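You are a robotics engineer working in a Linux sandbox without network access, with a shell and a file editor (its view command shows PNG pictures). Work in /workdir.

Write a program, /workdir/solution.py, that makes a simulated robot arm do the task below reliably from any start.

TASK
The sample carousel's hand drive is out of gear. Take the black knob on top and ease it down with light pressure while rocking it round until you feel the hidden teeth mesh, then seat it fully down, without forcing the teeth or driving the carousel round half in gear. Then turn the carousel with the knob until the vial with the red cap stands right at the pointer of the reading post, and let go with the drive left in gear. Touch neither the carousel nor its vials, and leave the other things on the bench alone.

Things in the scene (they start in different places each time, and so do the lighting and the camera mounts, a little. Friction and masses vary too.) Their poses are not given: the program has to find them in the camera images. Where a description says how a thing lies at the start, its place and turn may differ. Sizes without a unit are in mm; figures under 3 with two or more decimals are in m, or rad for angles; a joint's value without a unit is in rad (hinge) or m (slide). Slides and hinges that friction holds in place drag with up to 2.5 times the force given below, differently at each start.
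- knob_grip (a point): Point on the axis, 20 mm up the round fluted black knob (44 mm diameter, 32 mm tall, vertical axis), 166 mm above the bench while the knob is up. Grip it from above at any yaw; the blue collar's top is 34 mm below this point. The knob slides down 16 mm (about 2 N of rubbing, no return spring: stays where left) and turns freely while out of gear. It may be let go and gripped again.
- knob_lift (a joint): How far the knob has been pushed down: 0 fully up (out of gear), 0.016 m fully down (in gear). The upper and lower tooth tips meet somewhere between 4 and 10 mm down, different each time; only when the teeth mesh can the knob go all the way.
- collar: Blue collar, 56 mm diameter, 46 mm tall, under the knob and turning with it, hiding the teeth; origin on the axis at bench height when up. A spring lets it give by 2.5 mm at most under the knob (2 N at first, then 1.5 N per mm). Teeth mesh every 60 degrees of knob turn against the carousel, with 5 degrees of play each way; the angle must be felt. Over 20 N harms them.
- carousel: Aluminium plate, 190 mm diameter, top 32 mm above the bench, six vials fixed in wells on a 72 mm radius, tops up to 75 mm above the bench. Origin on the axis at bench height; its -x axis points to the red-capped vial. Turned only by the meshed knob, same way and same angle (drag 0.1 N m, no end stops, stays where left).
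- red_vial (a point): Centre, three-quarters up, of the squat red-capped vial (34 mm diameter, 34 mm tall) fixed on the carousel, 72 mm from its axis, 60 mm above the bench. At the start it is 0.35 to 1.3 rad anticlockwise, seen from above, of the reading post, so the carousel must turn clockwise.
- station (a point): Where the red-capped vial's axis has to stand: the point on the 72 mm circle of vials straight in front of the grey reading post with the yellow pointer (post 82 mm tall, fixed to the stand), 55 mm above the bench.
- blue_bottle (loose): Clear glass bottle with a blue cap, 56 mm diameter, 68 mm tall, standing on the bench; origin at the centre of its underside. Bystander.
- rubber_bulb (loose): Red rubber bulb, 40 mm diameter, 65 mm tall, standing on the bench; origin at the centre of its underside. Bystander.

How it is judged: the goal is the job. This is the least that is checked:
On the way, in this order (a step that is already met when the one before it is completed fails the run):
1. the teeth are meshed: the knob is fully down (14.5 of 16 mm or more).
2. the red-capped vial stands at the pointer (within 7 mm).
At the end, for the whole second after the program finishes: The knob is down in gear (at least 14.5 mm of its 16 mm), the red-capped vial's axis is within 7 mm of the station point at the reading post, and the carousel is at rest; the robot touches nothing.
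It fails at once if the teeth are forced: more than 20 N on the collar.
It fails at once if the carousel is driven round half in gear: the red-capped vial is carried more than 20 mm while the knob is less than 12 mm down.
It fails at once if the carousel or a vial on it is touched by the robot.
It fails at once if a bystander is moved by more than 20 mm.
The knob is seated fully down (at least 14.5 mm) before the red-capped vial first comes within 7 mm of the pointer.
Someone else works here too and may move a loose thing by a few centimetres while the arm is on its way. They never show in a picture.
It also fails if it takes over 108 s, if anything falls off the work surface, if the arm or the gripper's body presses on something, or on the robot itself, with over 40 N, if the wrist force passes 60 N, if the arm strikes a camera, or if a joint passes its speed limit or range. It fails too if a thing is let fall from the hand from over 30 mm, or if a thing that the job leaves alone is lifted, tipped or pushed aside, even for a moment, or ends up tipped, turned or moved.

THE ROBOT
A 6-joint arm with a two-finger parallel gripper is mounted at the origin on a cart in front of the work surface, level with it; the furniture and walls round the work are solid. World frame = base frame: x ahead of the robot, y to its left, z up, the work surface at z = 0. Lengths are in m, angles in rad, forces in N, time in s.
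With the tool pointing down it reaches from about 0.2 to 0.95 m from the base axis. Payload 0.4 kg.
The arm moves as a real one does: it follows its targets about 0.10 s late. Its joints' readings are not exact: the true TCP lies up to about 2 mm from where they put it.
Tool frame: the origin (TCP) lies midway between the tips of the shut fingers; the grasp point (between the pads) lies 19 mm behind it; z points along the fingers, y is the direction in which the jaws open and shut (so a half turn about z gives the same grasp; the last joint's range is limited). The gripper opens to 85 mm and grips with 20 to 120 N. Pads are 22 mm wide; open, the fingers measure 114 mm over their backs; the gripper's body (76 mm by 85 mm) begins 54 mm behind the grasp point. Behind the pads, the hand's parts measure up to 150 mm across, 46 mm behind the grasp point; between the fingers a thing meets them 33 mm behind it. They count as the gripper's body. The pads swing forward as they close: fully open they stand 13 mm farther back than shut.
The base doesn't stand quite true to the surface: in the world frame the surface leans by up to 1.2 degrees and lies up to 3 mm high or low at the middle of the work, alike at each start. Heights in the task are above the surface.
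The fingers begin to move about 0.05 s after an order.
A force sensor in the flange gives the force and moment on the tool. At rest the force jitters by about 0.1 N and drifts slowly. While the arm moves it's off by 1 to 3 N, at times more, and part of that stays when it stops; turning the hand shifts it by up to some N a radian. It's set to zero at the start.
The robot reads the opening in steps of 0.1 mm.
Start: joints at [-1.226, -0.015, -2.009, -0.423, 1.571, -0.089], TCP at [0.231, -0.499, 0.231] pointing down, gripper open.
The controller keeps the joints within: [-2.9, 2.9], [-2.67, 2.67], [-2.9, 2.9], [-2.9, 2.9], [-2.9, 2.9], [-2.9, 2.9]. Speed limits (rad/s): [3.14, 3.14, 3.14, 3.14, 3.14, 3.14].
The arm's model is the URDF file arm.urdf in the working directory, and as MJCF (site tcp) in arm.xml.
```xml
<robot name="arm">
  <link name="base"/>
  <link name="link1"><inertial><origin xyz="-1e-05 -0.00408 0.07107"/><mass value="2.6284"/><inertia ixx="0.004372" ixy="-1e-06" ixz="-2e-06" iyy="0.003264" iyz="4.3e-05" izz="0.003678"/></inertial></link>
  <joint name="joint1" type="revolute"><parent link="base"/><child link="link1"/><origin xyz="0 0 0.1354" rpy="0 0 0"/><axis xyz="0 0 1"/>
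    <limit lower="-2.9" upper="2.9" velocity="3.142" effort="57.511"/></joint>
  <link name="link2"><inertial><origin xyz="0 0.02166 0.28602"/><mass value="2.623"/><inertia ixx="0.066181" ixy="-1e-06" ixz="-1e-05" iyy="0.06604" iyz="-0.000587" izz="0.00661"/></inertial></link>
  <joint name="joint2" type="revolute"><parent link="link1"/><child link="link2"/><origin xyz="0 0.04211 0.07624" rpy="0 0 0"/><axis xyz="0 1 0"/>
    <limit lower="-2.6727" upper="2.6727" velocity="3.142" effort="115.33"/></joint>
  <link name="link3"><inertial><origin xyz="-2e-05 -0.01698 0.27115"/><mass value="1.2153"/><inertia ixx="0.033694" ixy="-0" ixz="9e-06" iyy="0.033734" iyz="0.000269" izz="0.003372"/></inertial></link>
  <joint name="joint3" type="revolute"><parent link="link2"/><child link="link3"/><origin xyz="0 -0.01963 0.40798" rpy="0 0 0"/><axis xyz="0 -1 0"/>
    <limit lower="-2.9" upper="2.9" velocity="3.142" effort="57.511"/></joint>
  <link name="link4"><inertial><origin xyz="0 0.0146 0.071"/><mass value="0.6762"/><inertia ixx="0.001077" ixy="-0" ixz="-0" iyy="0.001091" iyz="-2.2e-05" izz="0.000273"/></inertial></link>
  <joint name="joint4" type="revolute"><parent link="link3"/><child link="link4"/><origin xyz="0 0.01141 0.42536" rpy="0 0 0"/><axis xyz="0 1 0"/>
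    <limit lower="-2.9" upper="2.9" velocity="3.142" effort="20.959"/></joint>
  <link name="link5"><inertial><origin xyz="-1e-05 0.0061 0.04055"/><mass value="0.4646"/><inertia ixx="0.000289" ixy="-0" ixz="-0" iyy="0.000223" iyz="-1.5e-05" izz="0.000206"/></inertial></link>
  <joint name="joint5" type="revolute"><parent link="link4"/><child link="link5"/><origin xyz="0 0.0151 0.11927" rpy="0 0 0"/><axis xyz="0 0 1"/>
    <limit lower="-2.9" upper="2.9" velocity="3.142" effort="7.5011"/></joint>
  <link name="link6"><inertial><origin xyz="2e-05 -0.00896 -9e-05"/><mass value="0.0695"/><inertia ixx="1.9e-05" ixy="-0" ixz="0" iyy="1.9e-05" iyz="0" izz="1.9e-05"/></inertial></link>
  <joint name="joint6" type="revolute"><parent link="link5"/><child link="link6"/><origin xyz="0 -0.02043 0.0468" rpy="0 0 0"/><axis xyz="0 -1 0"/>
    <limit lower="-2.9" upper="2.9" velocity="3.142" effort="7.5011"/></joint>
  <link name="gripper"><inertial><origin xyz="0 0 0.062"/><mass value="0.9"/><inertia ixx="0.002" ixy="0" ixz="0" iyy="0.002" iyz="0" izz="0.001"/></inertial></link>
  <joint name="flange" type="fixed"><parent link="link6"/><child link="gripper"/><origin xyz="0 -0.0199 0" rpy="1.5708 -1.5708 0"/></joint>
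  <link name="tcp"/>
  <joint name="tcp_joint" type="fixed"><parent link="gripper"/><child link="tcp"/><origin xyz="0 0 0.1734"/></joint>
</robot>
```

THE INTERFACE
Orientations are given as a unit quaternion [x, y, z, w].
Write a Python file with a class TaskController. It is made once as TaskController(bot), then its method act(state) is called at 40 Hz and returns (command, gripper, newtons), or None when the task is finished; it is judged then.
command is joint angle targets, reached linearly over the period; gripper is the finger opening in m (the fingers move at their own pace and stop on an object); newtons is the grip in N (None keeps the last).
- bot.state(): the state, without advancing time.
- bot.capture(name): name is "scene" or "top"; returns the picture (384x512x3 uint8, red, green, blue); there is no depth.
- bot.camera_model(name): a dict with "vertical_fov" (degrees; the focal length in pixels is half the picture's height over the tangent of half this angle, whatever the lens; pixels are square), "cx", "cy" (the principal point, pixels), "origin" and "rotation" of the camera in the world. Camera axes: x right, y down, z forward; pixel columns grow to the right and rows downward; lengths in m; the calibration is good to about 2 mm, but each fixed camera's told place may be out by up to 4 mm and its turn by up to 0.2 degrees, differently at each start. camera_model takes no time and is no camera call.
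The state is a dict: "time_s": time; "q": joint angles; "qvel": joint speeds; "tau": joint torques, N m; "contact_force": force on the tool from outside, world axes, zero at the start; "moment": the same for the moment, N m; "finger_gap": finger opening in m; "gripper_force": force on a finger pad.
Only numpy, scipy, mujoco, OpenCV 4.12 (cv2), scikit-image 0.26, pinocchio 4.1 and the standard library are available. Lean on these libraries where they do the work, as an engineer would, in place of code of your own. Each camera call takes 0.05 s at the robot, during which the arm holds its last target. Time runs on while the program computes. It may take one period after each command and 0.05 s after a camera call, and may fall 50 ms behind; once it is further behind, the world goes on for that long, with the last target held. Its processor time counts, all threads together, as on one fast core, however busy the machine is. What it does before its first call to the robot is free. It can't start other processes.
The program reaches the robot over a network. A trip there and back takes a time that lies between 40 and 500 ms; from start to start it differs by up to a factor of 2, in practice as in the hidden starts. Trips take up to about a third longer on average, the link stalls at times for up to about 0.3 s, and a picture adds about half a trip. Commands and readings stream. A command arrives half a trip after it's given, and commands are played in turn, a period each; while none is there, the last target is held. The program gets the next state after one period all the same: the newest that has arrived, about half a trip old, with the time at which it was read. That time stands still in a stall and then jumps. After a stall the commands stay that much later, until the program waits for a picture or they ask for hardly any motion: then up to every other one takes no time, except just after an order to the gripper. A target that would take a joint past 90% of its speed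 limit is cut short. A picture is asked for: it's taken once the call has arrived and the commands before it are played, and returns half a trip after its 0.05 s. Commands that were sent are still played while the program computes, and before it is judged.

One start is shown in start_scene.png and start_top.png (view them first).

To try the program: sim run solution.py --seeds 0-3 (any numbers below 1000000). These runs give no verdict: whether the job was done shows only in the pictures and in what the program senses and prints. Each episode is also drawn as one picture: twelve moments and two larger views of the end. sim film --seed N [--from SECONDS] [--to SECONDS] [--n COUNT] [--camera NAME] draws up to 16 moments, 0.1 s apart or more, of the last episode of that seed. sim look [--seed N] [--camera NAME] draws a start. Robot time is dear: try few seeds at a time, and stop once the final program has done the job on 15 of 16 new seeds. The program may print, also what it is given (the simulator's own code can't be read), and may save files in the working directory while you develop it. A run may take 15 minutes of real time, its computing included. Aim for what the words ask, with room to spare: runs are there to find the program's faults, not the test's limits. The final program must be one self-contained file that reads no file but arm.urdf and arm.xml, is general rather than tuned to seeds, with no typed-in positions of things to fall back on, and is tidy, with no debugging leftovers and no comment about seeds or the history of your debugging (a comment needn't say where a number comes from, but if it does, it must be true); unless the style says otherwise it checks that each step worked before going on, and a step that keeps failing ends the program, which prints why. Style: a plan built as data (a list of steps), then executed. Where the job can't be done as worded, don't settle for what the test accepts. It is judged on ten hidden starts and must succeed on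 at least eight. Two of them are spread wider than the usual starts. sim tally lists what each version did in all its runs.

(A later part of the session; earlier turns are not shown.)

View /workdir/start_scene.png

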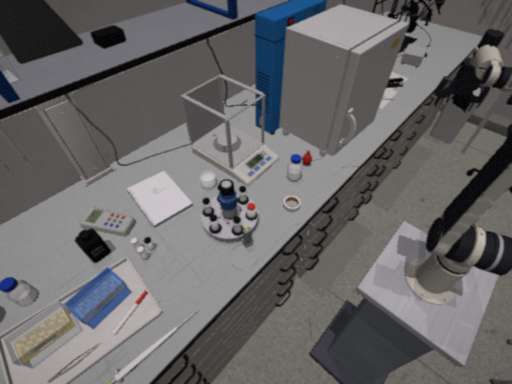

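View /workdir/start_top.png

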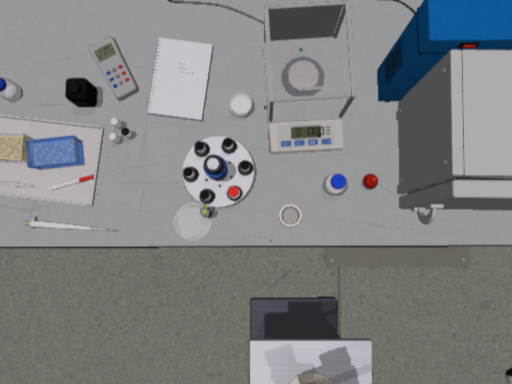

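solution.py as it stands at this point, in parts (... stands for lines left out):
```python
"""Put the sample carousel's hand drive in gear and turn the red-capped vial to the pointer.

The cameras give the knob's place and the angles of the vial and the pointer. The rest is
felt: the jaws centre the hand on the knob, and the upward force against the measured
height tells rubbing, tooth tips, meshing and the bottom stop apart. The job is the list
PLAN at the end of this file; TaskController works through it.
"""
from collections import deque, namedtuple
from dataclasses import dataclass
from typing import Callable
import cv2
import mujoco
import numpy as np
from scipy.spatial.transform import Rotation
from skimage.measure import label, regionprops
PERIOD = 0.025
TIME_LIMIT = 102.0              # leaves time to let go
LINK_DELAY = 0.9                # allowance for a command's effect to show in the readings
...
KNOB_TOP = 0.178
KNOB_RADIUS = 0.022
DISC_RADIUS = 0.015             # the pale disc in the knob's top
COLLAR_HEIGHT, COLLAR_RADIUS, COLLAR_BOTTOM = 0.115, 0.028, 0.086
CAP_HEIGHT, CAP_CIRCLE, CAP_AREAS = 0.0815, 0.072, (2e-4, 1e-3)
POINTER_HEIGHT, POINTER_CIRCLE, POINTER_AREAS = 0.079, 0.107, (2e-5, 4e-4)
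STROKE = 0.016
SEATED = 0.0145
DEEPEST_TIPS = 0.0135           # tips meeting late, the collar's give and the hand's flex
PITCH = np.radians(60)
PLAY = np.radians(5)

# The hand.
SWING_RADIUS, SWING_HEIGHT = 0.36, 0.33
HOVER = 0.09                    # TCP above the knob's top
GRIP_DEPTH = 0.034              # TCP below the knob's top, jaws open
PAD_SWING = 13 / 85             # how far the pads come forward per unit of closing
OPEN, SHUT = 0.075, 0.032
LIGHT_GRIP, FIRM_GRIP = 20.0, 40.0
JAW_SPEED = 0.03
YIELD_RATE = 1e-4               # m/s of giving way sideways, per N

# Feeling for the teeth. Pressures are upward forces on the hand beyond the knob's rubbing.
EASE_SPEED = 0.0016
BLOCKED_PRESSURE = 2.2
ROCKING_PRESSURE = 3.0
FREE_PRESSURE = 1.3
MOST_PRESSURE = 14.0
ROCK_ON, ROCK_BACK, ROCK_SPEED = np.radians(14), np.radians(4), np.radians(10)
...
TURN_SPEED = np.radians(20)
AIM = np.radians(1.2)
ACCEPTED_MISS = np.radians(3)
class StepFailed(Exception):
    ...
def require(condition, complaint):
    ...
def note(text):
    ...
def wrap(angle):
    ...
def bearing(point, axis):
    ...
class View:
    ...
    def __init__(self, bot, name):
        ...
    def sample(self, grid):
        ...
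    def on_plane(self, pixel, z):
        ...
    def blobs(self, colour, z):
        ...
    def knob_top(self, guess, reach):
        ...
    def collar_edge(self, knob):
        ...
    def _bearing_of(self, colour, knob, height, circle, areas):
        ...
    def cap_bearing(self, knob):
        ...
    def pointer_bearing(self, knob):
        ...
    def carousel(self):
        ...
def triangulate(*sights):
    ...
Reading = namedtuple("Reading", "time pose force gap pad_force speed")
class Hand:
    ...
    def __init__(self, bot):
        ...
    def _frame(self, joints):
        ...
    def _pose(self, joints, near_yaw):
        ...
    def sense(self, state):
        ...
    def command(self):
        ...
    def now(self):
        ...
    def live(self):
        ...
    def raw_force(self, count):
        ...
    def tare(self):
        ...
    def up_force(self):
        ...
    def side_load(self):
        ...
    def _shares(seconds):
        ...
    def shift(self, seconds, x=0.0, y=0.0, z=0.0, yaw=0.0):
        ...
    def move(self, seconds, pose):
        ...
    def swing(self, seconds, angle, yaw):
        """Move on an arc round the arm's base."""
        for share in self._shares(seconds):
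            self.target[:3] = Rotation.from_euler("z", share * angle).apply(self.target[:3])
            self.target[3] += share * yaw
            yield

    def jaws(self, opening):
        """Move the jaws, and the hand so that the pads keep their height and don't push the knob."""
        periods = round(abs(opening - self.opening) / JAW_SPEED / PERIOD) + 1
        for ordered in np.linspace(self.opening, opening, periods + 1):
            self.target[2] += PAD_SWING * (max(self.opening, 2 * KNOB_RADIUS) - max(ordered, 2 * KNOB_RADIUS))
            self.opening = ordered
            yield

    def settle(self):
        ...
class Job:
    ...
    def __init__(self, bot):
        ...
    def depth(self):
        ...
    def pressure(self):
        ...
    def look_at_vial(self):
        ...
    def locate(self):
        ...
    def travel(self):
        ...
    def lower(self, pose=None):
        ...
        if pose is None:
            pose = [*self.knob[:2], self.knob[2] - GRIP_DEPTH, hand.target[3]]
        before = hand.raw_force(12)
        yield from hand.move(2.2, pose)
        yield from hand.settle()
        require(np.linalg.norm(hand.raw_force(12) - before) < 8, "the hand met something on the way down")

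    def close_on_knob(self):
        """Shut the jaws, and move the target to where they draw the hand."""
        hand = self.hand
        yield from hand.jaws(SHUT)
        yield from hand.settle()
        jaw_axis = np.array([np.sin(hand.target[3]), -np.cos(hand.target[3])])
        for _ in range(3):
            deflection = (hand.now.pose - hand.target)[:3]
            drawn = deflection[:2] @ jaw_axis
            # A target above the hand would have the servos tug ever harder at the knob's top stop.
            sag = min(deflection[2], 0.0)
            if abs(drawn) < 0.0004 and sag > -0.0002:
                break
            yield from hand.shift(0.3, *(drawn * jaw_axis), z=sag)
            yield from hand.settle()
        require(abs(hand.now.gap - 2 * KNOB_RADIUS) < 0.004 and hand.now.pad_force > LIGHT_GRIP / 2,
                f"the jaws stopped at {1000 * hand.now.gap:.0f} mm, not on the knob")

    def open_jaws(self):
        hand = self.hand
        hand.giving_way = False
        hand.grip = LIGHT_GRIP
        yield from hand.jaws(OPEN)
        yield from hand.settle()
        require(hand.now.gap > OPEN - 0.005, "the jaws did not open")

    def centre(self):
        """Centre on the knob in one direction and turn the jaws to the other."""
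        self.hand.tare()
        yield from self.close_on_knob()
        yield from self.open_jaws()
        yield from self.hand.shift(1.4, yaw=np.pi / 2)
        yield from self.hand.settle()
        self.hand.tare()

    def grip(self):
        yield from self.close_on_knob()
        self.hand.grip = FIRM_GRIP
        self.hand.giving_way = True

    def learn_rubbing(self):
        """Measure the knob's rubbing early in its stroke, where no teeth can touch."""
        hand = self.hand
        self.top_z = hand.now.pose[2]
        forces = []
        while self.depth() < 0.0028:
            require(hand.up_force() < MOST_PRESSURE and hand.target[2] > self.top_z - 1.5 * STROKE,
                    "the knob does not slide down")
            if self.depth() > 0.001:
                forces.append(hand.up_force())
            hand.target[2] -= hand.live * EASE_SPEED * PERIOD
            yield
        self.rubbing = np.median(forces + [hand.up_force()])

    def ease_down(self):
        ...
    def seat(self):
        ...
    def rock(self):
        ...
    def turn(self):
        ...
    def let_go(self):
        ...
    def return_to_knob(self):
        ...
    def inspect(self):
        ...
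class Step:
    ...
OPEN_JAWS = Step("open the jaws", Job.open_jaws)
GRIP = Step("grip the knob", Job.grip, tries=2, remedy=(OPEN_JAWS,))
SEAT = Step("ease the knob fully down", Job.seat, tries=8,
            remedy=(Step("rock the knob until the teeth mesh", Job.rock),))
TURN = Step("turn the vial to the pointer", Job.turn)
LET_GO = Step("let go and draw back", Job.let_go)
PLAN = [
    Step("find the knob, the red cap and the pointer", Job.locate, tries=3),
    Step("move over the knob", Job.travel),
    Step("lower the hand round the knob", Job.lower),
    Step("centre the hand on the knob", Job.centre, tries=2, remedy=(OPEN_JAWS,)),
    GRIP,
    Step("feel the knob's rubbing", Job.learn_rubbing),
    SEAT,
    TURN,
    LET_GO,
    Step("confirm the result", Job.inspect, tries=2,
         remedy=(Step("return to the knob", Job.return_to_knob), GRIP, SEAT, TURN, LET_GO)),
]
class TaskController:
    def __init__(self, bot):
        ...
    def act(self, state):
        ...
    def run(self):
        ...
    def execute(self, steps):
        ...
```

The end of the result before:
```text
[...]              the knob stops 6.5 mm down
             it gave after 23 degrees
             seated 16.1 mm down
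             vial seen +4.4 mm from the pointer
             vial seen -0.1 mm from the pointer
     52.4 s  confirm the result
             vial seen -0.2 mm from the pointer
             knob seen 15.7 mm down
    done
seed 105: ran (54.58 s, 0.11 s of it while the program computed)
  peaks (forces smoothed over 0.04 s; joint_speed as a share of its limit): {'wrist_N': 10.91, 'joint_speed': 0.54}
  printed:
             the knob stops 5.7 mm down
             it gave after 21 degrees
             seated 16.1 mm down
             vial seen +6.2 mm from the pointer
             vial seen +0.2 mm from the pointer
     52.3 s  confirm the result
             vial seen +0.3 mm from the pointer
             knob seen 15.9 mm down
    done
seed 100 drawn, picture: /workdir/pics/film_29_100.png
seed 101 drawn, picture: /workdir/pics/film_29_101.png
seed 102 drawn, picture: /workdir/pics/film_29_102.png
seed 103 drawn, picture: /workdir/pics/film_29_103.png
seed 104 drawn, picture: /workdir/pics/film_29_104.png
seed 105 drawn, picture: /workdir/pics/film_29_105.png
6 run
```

```bash
cd /workdir; cat solution.py devtail.py > dev.py; sim run dev.py --seeds 100,104 | grep -E "peaks|data/"; i=0; for f in $(ls -t data/r_*|head -2); do echo $f; python pl.py $f p$i.png 9 50; i=$((i+1)); done
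```

View /workdir/p0.png

View /workdir/p1.png

```text
  peaks (forces smoothed over 0.04 s; joint_speed as a share of its limit): {'wrist_N': 28.78, 'joint_speed': 0.54}
    data/r_59292.pkl rub 2.0 maxP 9.6 rockP 5.2 side 8.0 rocked 44 depth(turn) (np.float64(16.3), np.float64(16.4)) miss0 64.8 misses [64.8  4.7  0.  -0.8]
  peaks (forces smoothed over 0.04 s; joint_speed as a share of its limit): {'wrist_N': 30.96, 'joint_speed': 0.55}
    data/r_53272.pkl rub 2.3 maxP 7.3 rockP 4.3 side 7.0 rocked 24 depth(turn) (np.float64(16.1), np.float64(16.1)) miss0 49.6 misses [49.6  3.9  0.1  0. ]
data/r_59292.pkl
data/r_53272.pkl
```

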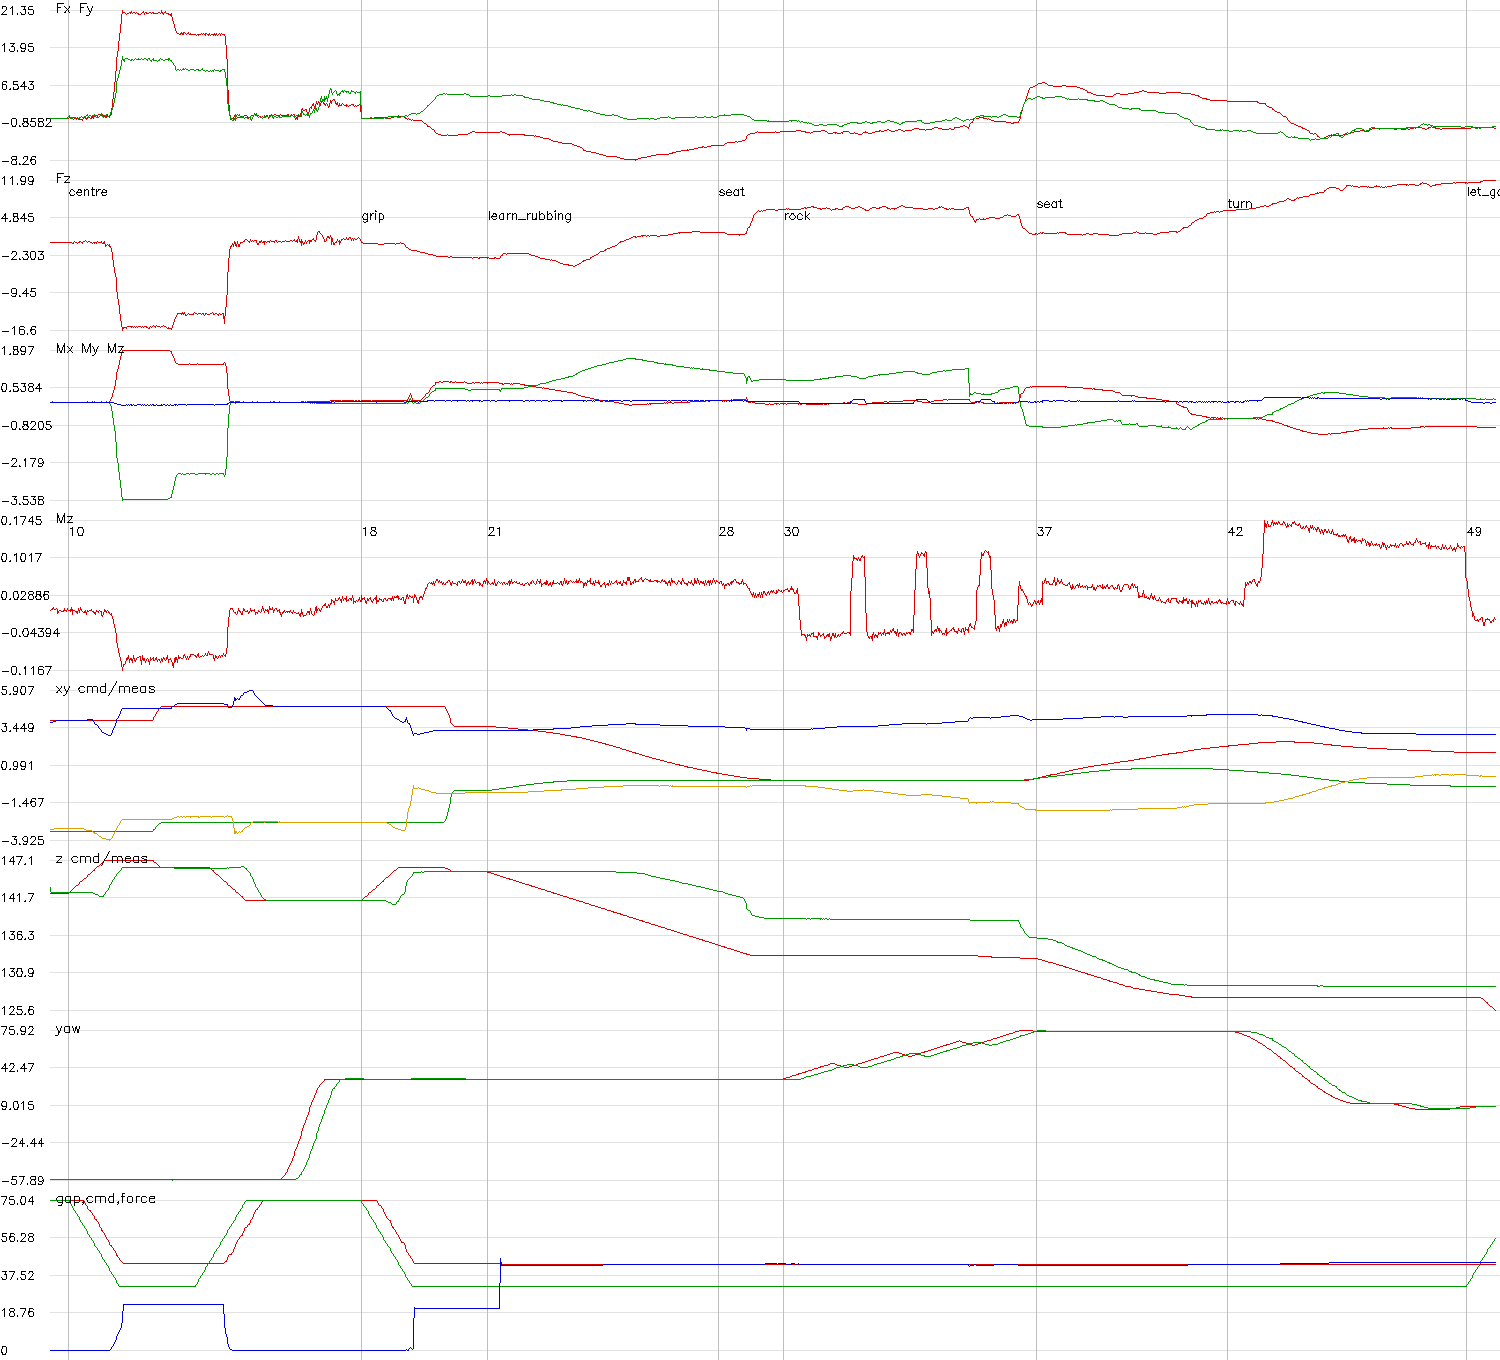

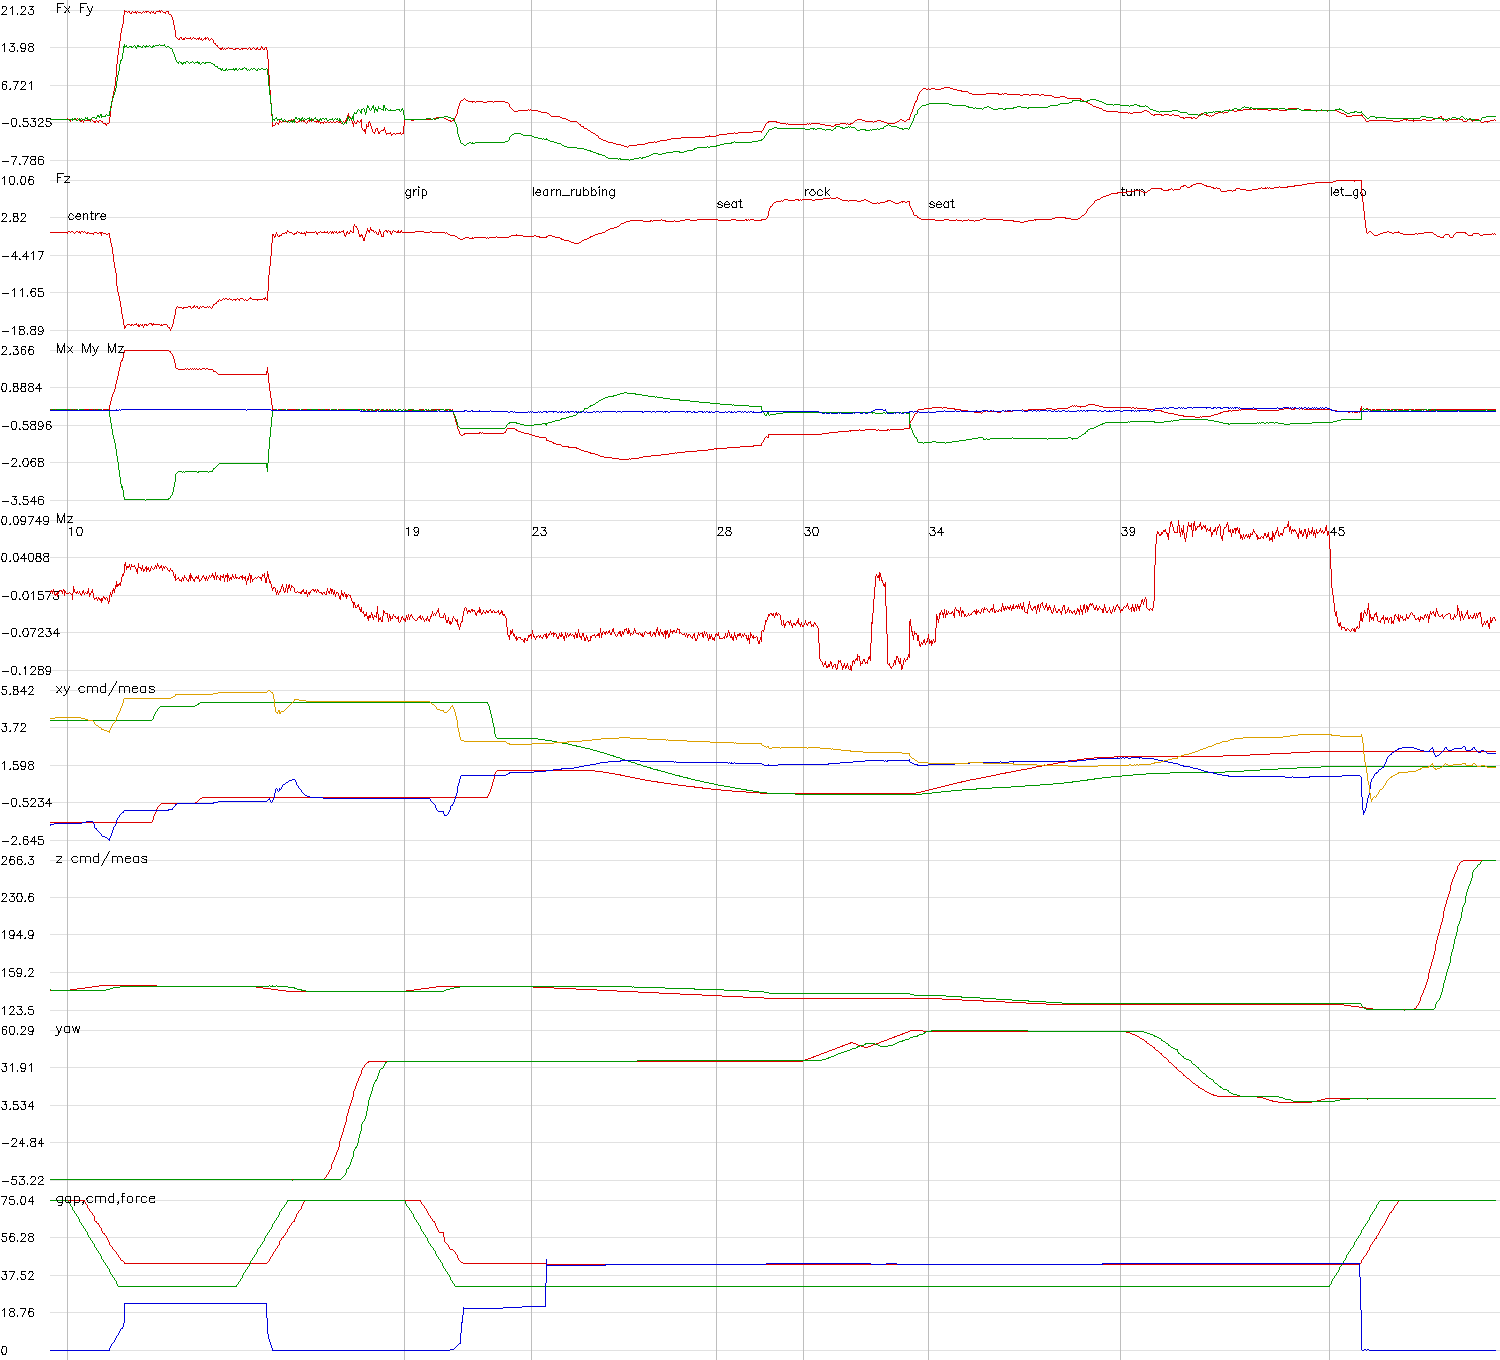

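```bash
cd /workdir; python - <<'E'
s=open('solution.py').read()
def sub(s,a,b):
    assert s.count(a)==1,a
    return s.replace(a,b)
def cut(s,a,b,new=''):
    i=s.index(a);j=s.index(b,i);return s[:i]+new+s[j:]
s=sub(s,"OPEN, SHUT = 0.075, 0.032","OPEN, NEAR, SHUT = 0.075, 0.062, 0.032")
s=sub(s,"JAW_SPEED = 0.03\n","JAW_SPEED, TOUCH_SPEED = 0.03, 0.005\nTOUCH_FORCE = 1.5               # pad force that counts as a touch\n")
s=sub(s,"The rest is\nfelt: the jaws centre the hand on the knob,","The rest is\nfelt: a touch of the pads centres the hand,")
s=sub(s,"def jaws(self, opening):","def jaws(self, opening, speed=JAW_SPEED):")
s=sub(s,"/ JAW_SPEED / PERIOD","/ speed / PERIOD")
s=cut(s,"    def close_on_knob","    def open_jaws",'''    def touch_knob(self):
        """Close until a pad touches the knob; the gap left tells how far to move to be centred on it."""
        hand = self.hand
        free = hand.raw_force(12)
        yield from hand.jaws(NEAR)
        for _ in hand.jaws(SHUT, TOUCH_SPEED):
            if hand.now.pad_force > TOUCH_FORCE:
                break
            yield
        require(hand.now.pad_force > TOUCH_FORCE, "the pads found no knob")
        jaw_axis = np.array([np.sin(hand.target[3]), -np.cos(hand.target[3])])
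        side = np.sign((hand.raw_force(2) - free)[:2] @ jaw_axis)
        offset = (hand.now.pose - hand.target)[:2] @ jaw_axis + side * max(hand.now.gap / 2 - KNOB_RADIUS, 0)
        yield from hand.shift(0.4, *(offset * jaw_axis))

''')
s=sub(s,'''        self.hand.tare()
        yield from self.close_on_knob()
''','''        self.hand.tare()
        yield from self.touch_knob()
''')
s=cut(s,"    def grip(self)","    def learn_rubbing",'''    def grip(self):
        hand = self.hand
        yield from self.touch_knob()
        yield from hand.jaws(SHUT)
        yield from hand.settle()
        require(abs(hand.now.gap - 2 * KNOB_RADIUS) < 0.004 and hand.now.pad_force > LIGHT_GRIP / 2,
                f"the jaws stopped at {1000 * hand.now.gap:.0f} mm, not on the knob")
        # A target above the hand would have the servos tug ever harder at the knob's top stop.
        yield from hand.shift(0.2, z=min(hand.now.pose[2] - hand.target[2], 0))
        hand.grip = FIRM_GRIP
        hand.giving_way = True

''')
open('solution.py','w').write(s)
E
cat solution.py devtail.py > dev.py; sim run dev.py --seeds 1,100,104 | grep -vE " s  (find|move|lower|ease|rock|turn|let)"; i=0; for f in data/r_59292.pkl data/r_52377.pkl; do python pl.py $f p$i.png 9 56; i=$((i+1)); done
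```

View /workdir/p0.png

View /workdir/p1.png

```text
seed 1: ran (56.48 s, 0.31 s of it while the program computed)
  peaks (forces smoothed over 0.04 s; joint_speed as a share of its limit): {'wrist_N': 12.42, 'joint_speed': 0.55}
  printed:
     11.1 s  centre the hand on the knob
     20.1 s  grip the knob
     25.2 s  feel the knob's rubbing
             the knob stops 5.6 mm down
             it gave after 24 degrees
             seated 16.0 mm down
             vial seen +5.5 mm from the pointer
             vial seen -0.1 mm from the pointer
     54.0 s  confirm the result
             vial seen -0.1 mm from the pointer
             knob seen 15.3 mm down
    done
    data/r_52377.pkl rub 3.7 maxP 7.2 rockP 4.1 side 4.7 rocked 24 depth(turn) (np.float64(16.0), np.float64(16.1)) miss0 39.7 misses [39.7  4.4 -0.1 -0.1]
seed 100: ran (60.03 s, 0.21 s of it while the program computed)
  peaks (forces smoothed over 0.04 s; joint_speed as a share of its limit): {'wrist_N': 10.98, 'joint_speed': 0.54}
  printed:
     10.6 s  centre the hand on the knob
     18.7 s  grip the knob
     24.9 s  feel the knob's rubbing
             the knob stops 5.8 mm down
             it gave after 43 degrees
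             seated 16.0 mm down
             vial seen +5.6 mm from the pointer
             vial seen +0.0 mm from the pointer
     57.9 s  confirm the result
             vial seen -0.9 mm from the pointer
             knob seen 15.3 mm down
    done
    data/r_59292.pkl rub 2.1 maxP 4.9 rockP 4.1 side 5.1 rocked 43 depth(turn) (np.float64(16.0), np.float64(16.0)) miss0 64.8 misses [64.8  4.5  0.  -0.7]
seed 104: ran (55.32 s, 0.19 s of it while the program computed)
  peaks (forces smoothed over 0.04 s; joint_speed as a share of its limit): {'wrist_N': 11.97, 'joint_speed': 0.54}
  printed:
     10.7 s  centre the hand on the knob
     18.6 s  grip the knob
     24.5 s  feel the knob's rubbing
             the knob stops 6.1 mm down
             it gave after 24 degrees
             seated 16.0 mm down
             vial seen +4.3 mm from the pointer
             vial seen +0.0 mm from the pointer
     53.1 s  confirm the result
             vial seen -0.1 mm from the pointer
             knob seen 15.7 mm down
    done
    data/r_53272.pkl rub 2.3 maxP 7.2 rockP 4.0 side 4.3 rocked 24 depth(turn) (np.float64(16.0), np.float64(16.0)) miss0 49.6 misses [49.6  3.4  0.  -0. ]
seed 1 drawn, picture: /workdir/pics/film_34_1.png
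seed 100 drawn, picture: /workdir/pics/film_34_100.png
seed 104 drawn, picture: /workdir/pics/film_34_104.png
3 run
```

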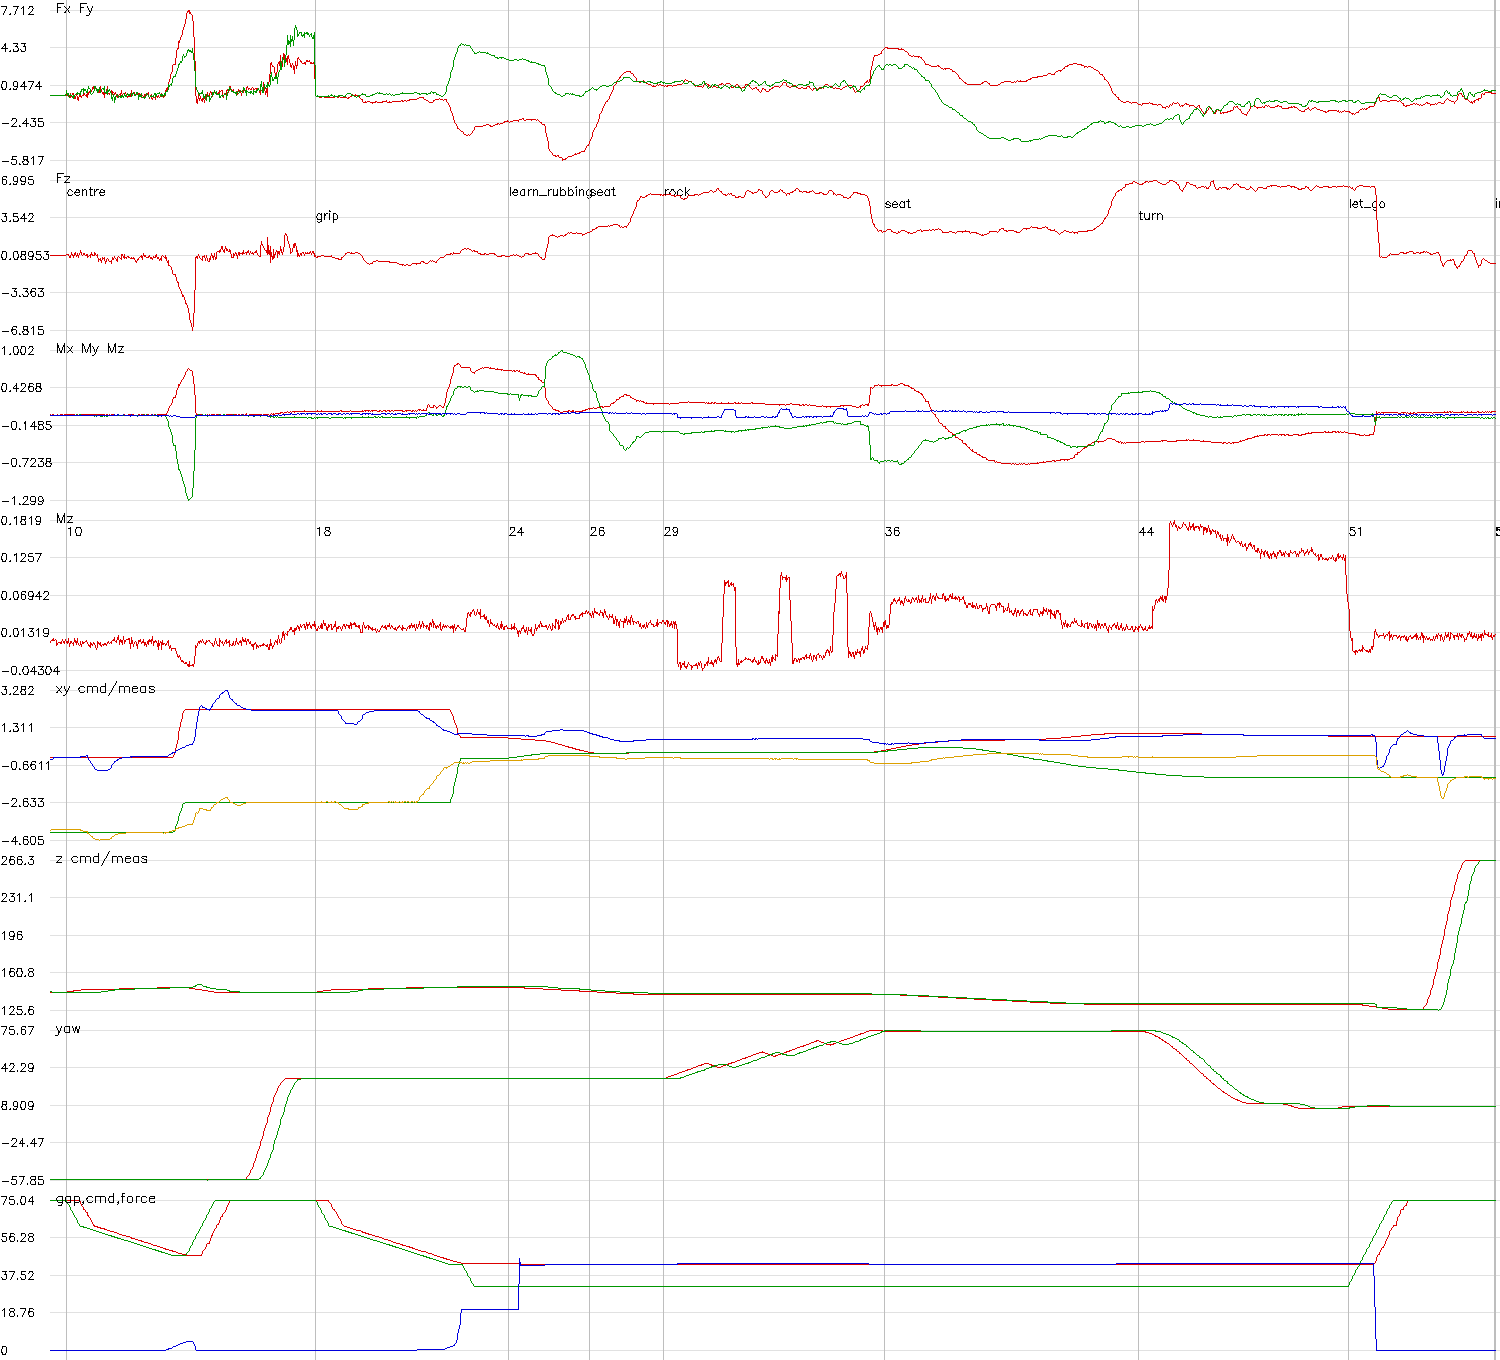

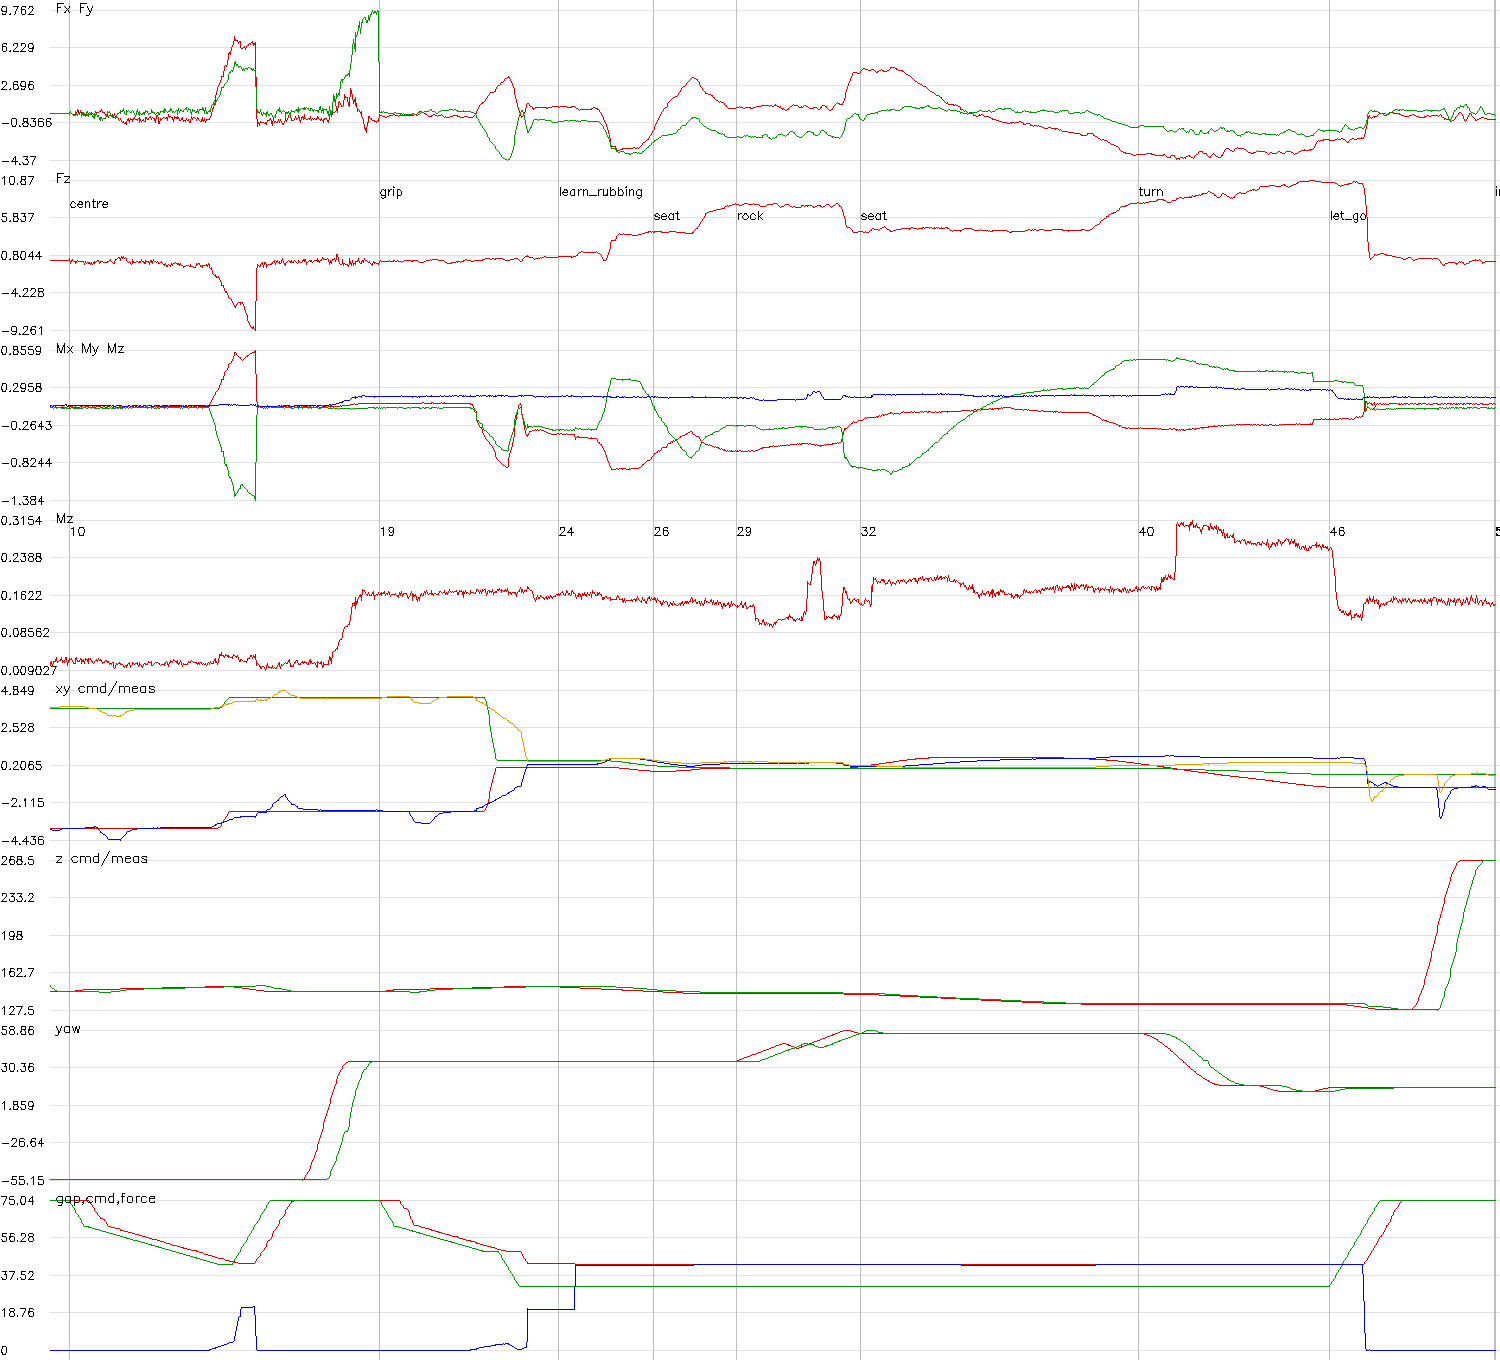

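```bash
cd /workdir; sim run solution.py --seeds 200-207 | tee f2.txt | grep -vE " s  (find|move|lower|centre|grip|feel|ease|rock|turn|let|confirm)|printed|drawn"
```

```text
seed 200: ran (59.85 s, 0.12 s of it while the program computed)
  peaks (forces smoothed over 0.04 s; joint_speed as a share of its limit): {'wrist_N': 14.6, 'joint_speed': 0.54}
             the knob stops 8.0 mm down
             it gave after 33 degrees
             seated 16.0 mm down
             vial seen +4.2 mm from the pointer
             vial seen +0.4 mm from the pointer
             vial seen +0.3 mm from the pointer
             knob seen 15.7 mm down
    done
seed 201: ran (58.26 s, 0.14 s of it while the program computed)
  peaks (forces smoothed over 0.04 s; joint_speed as a share of its limit): {'wrist_N': 10.6, 'joint_speed': 0.54}
             the knob stops 9.6 mm down
             it gave after 34 degrees
             seated 16.0 mm down
             vial seen +4.4 mm from the pointer
             vial seen -0.0 mm from the pointer
             vial seen -0.1 mm from the pointer
             knob seen 15.9 mm down
    done
seed 202: ran (56.53 s, 0.09 s of it while the program computed)
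  peaks (forces smoothed over 0.04 s; joint_speed as a share of its limit): {'wrist_N': 9.19, 'joint_speed': 0.54}
             the knob stops 6.9 mm down
             it gave after 23 degrees
             seated 15.5 mm down
             vial seen +6.0 mm from the pointer
             vial seen +0.1 mm from the pointer
             vial seen -0.3 mm from the pointer
             knob seen 15.3 mm down
    done
seed 203: ran (55.53 s, 0.15 s of it while the program computed)
  peaks (forces smoothed over 0.04 s; joint_speed as a share of its limit): {'wrist_N': 13.12, 'joint_speed': 0.54}
             the knob stops 6.9 mm down
             it gave after 23 degrees
             seated 16.0 mm down
             vial seen +4.4 mm from the pointer
             vial seen +0.0 mm from the pointer
             vial seen +0.0 mm from the pointer
             knob seen 15.7 mm down
    done
seed 204: ran (55.29 s, 0.13 s of it while the program computed)
  peaks (forces smoothed over 0.04 s; joint_speed as a share of its limit): {'wrist_N': 11.95, 'joint_speed': 0.53}
             the knob stops 10.3 mm down
             it gave after 13 degrees
             seated 15.7 mm down
             vial seen +5.1 mm from the pointer
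             vial seen -0.3 mm from the pointer
             vial seen -0.3 mm from the pointer
             knob seen 15.3 mm down
    done
seed 205: ran (56.57 s, 0.25 s of it while the program computed)
  peaks (forces smoothed over 0.04 s; joint_speed as a share of its limit): {'wrist_N': 12.19, 'joint_speed': 0.55}
             the knob stops 7.8 mm down
             it gave after 22 degrees
             seated 16.0 mm down
             vial seen +4.6 mm from the pointer
             vial seen -0.1 mm from the pointer
             vial seen -0.0 mm from the pointer
             knob seen 15.7 mm down
    done
seed 206: ran (60.17 s, 0.07 s of it while the program computed)
  peaks (forces smoothed over 0.04 s; joint_speed as a share of its limit): {'wrist_N': 13.0, 'joint_speed': 0.54}
             the knob stops 5.4 mm down
             it gave after 42 degrees
             seated 16.0 mm down
             vial seen +5.4 mm from the pointer
             vial seen +0.2 mm from the pointer
             vial seen +0.2 mm from the pointer
             knob seen 15.5 mm down
    done
seed 207: ran (57.42 s, 0.21 s of it while the program computed)
  peaks (forces smoothed over 0.04 s; joint_speed as a share of its limit): {'wrist_N': 10.37, 'joint_speed': 0.54}
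             the knob stops 5.3 mm down
             it gave after 31 degrees
             seated 16.0 mm down
             vial seen +4.9 mm from the pointer
             vial seen -0.2 mm from the pointer
             vial seen -0.2 mm from the pointer
             knob seen 15.3 mm down
    done
8 run
```

```bash
cd /workdir; sim run solution.py --seeds 208-215 | tee f3.txt | grep -vE " s  (find|move|lower|centre|grip|feel|ease|rock|turn|let|confirm)|printed|drawn"; sim tally solution.py | tail -30
python - <<'E'
import cv2,glob,numpy as np
ims=[]
for s in range(200,216):
    im=cv2.imread(sorted(glob.glob('pics/film_*_%d.png'%s))[-1])[675:,600:]
    c=cv2.resize(im[160:350,170:400],None,fx=1.7,fy=1.7,interpolation=cv2.INTER_CUBIC);cv2.putText(c,str(s),(5,20),0,.6,(0,255,255),2);ims.append(c)
cv2.imwrite('z.png',np.vstack([np.hstack(ims[i:i+4]) for i in range(0,16,4)]))
E
```

View /workdir/z.png

```text
seed 208: ran (63.38 s, 0.16 s of it while the program computed)
  peaks (forces smoothed over 0.04 s; joint_speed as a share of its limit): {'wrist_N': 13.73, 'joint_speed': 0.54}
             the knob stops 5.6 mm down
             it gave after 44 degrees
             seated 16.0 mm down
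             vial seen +5.9 mm from the pointer
             vial seen -0.3 mm from the pointer
             vial seen -0.4 mm from the pointer
             knob seen 15.3 mm down
    done
seed 209: ran (56.54 s, 0.14 s of it while the program computed)
  peaks (forces smoothed over 0.04 s; joint_speed as a share of its limit): {'wrist_N': 15.8, 'joint_speed': 0.55}
             the knob stops 6.1 mm down
             it gave after 11 degrees
             seated 16.0 mm down
             vial seen +4.8 mm from the pointer
             vial seen +0.3 mm from the pointer
             vial seen +0.6 mm from the pointer
             knob seen 16.1 mm down
    done
seed 210: ran (53.69 s, 0.08 s of it while the program computed)
  peaks (forces smoothed over 0.04 s; joint_speed as a share of its limit): {'wrist_N': 12.21, 'joint_speed': 0.54}
             the knob stops 8.1 mm down
             it gave after 13 degrees
             seated 16.0 mm down
             vial seen +4.6 mm from the pointer
             vial seen +0.6 mm from the pointer
             vial seen +0.9 mm from the pointer
             knob seen 15.1 mm down
    done
seed 211: ran (56.76 s, 0.12 s of it while the program computed)
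  peaks (forces smoothed over 0.04 s; joint_speed as a share of its limit): {'wrist_N': 13.57, 'joint_speed': 0.53}
             the knob stops 4.8 mm down
             it gave after 24 degrees
             seated 16.0 mm down
             vial seen +6.5 mm from the pointer
             vial seen +0.1 mm from the pointer
             vial seen -0.0 mm from the pointer
             knob seen 15.7 mm down
    done
seed 212: ran (55.23 s, 0.17 s of it while the program computed)
  peaks (forces smoothed over 0.04 s; joint_speed as a share of its limit): {'wrist_N': 14.21, 'joint_speed': 0.54}
             the knob stops 4.5 mm down
             it gave after 11 degrees
             seated 16.0 mm down
             vial seen +5.8 mm from the pointer
             vial seen -0.3 mm from the pointer
             vial seen -0.3 mm from the pointer
             knob seen 15.3 mm down
    done
seed 213: ran (57.73 s, 0.39 s of it while the program computed)
  peaks (forces smoothed over 0.04 s; joint_speed as a share of its limit): {'wrist_N': 14.43, 'joint_speed': 0.53}
             the knob stops 5.7 mm down
             it gave after 22 degrees
             seated 16.0 mm down
             vial seen +5.6 mm from the pointer
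             vial seen -0.5 mm from the pointer
             vial seen +0.3 mm from the pointer
             knob seen 14.9 mm down
    done
seed 214: ran (58.88 s, 0.32 s of it while the program computed)
  peaks (forces smoothed over 0.04 s; joint_speed as a share of its limit): {'wrist_N': 15.87, 'joint_speed': 0.55}
             the knob stops 5.0 mm down
             it gave after 22 degrees
             seated 16.0 mm down
             vial seen +6.0 mm from the pointer
             vial seen -0.1 mm from the pointer
             vial seen +0.5 mm from the pointer
             knob seen 14.7 mm down
    done
seed 215: ran (58.58 s, 0.17 s of it while the program computed)
  peaks (forces smoothed over 0.04 s; joint_speed as a share of its limit): {'wrist_N': 11.27, 'joint_speed': 0.54}
             the knob stops 8.1 mm down
             it gave after 23 degrees
             seated 16.0 mm down
             vial seen +5.0 mm from the pointer
             vial seen -0.0 mm from the pointer
             vial seen +0.6 mm from the pointer
             knob seen 14.9 mm down
    done
8 run
version 1, grab.py: 6 runs, on seeds 0-5; peak wrist force 0 N, highest fall 0 mm, largest shift of a thing to be left alone 2 mm
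version 2, exp1.py: 2 runs, on seeds 0-1; peak wrist force 19 N, highest fall 0 mm, largest shift of a thing to be left alone 2 mm
version 3, dev.py: 3 runs, on seeds 0-2; peak wrist force 17 N, highest fall 0 mm, largest shift of a thing to be left alone 2 mm
version 4, dev.py: 4 runs, on seeds 1,3-5; peak wrist force 28 N, highest fall 0 mm, largest shift of a thing to be left alone 2 mm
version 5, dev.py: 4 runs, on seeds 1,6-8; peak wrist force 18 N, highest fall 0 mm, largest shift of a thing to be left alone 2 mm
version 6, dev.py: 4 runs, on seeds 1-2,9-10; peak wrist force 16 N, highest fall 0 mm, largest shift of a thing to be left alone 2 mm
version 7, solution.py: 6 runs, on seeds 100-105; peak wrist force 31 N, highest fall 0 mm, largest shift of a thing to be left alone 2 mm
version 8, dev.py: 2 runs, on seeds 100,104; peak wrist force 31 N, highest fall 0 mm, largest shift of a thing to be left alone 2 mm
version 9, dev.py: 3 runs, on seeds 1,100,104; peak wrist force 12 N, highest fall 0 mm, largest shift of a thing to be left alone 2 mm
version 10, solution.py as it stands: 16 runs, on seeds 200-215; peak wrist force 16 N, highest fall 0 mm, largest shift of a thing to be left alone 2 mm
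```

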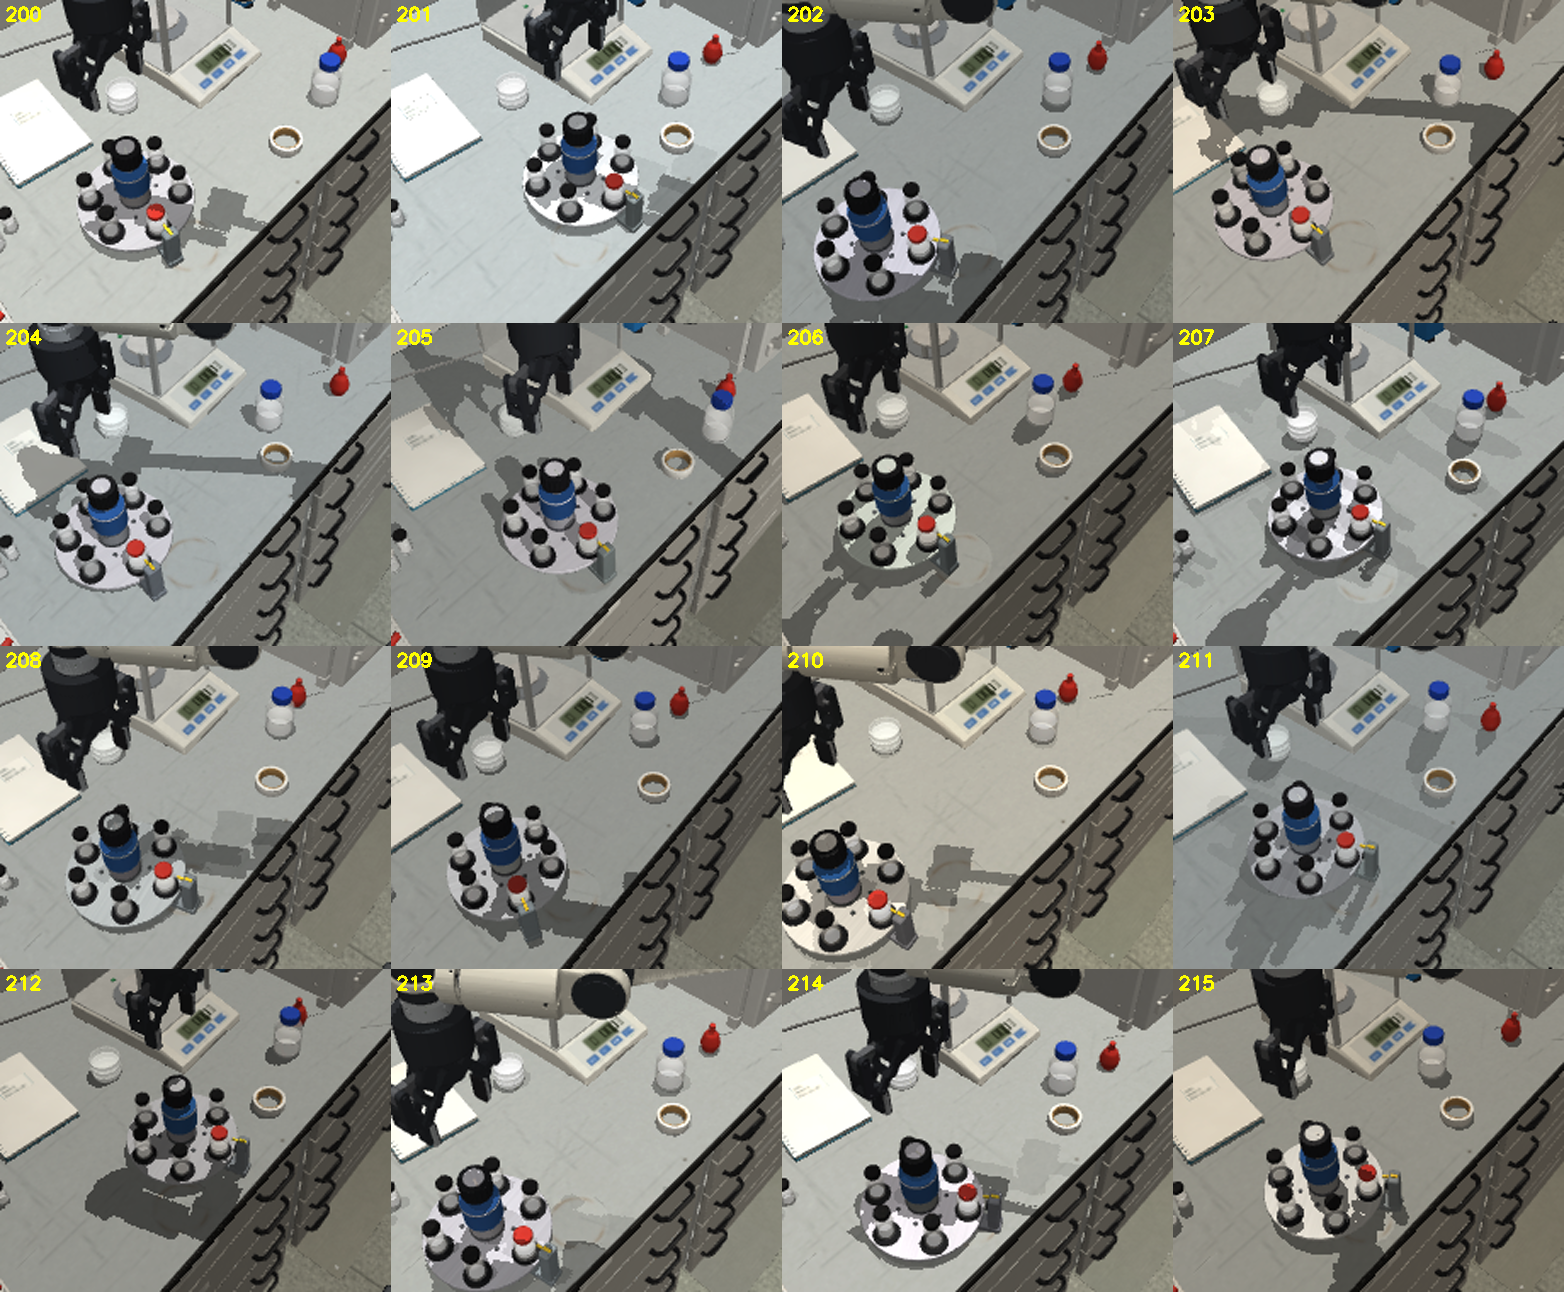

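```bash
cd /workdir; rm -rf data __pycache__ an.py an2.py an3.py dev.py devtail.py exp1.py exp1_tail.py grab.py part_head.py part_vision.py pl.py s_head.py s_rest.py s_vision.py t.py t2.py t3.py t4.py v.py v2.py f1.txt f2.txt f3.txt p0.png p1.png z.png z2.png top.png scene.png; ls; grep -nE "seed|pickle|open\(" solution.py; sim tally solution.py | tail -1
```

```text
arm.urdf
arm.xml
pics
solution.py
start_scene.png
start_top.png
version 10, solution.py as it stands: 16 runs, on seeds 200-215; peak wrist force 16 N, highest fall 0 mm, largest shift of a thing to be left alone 2 mm
```

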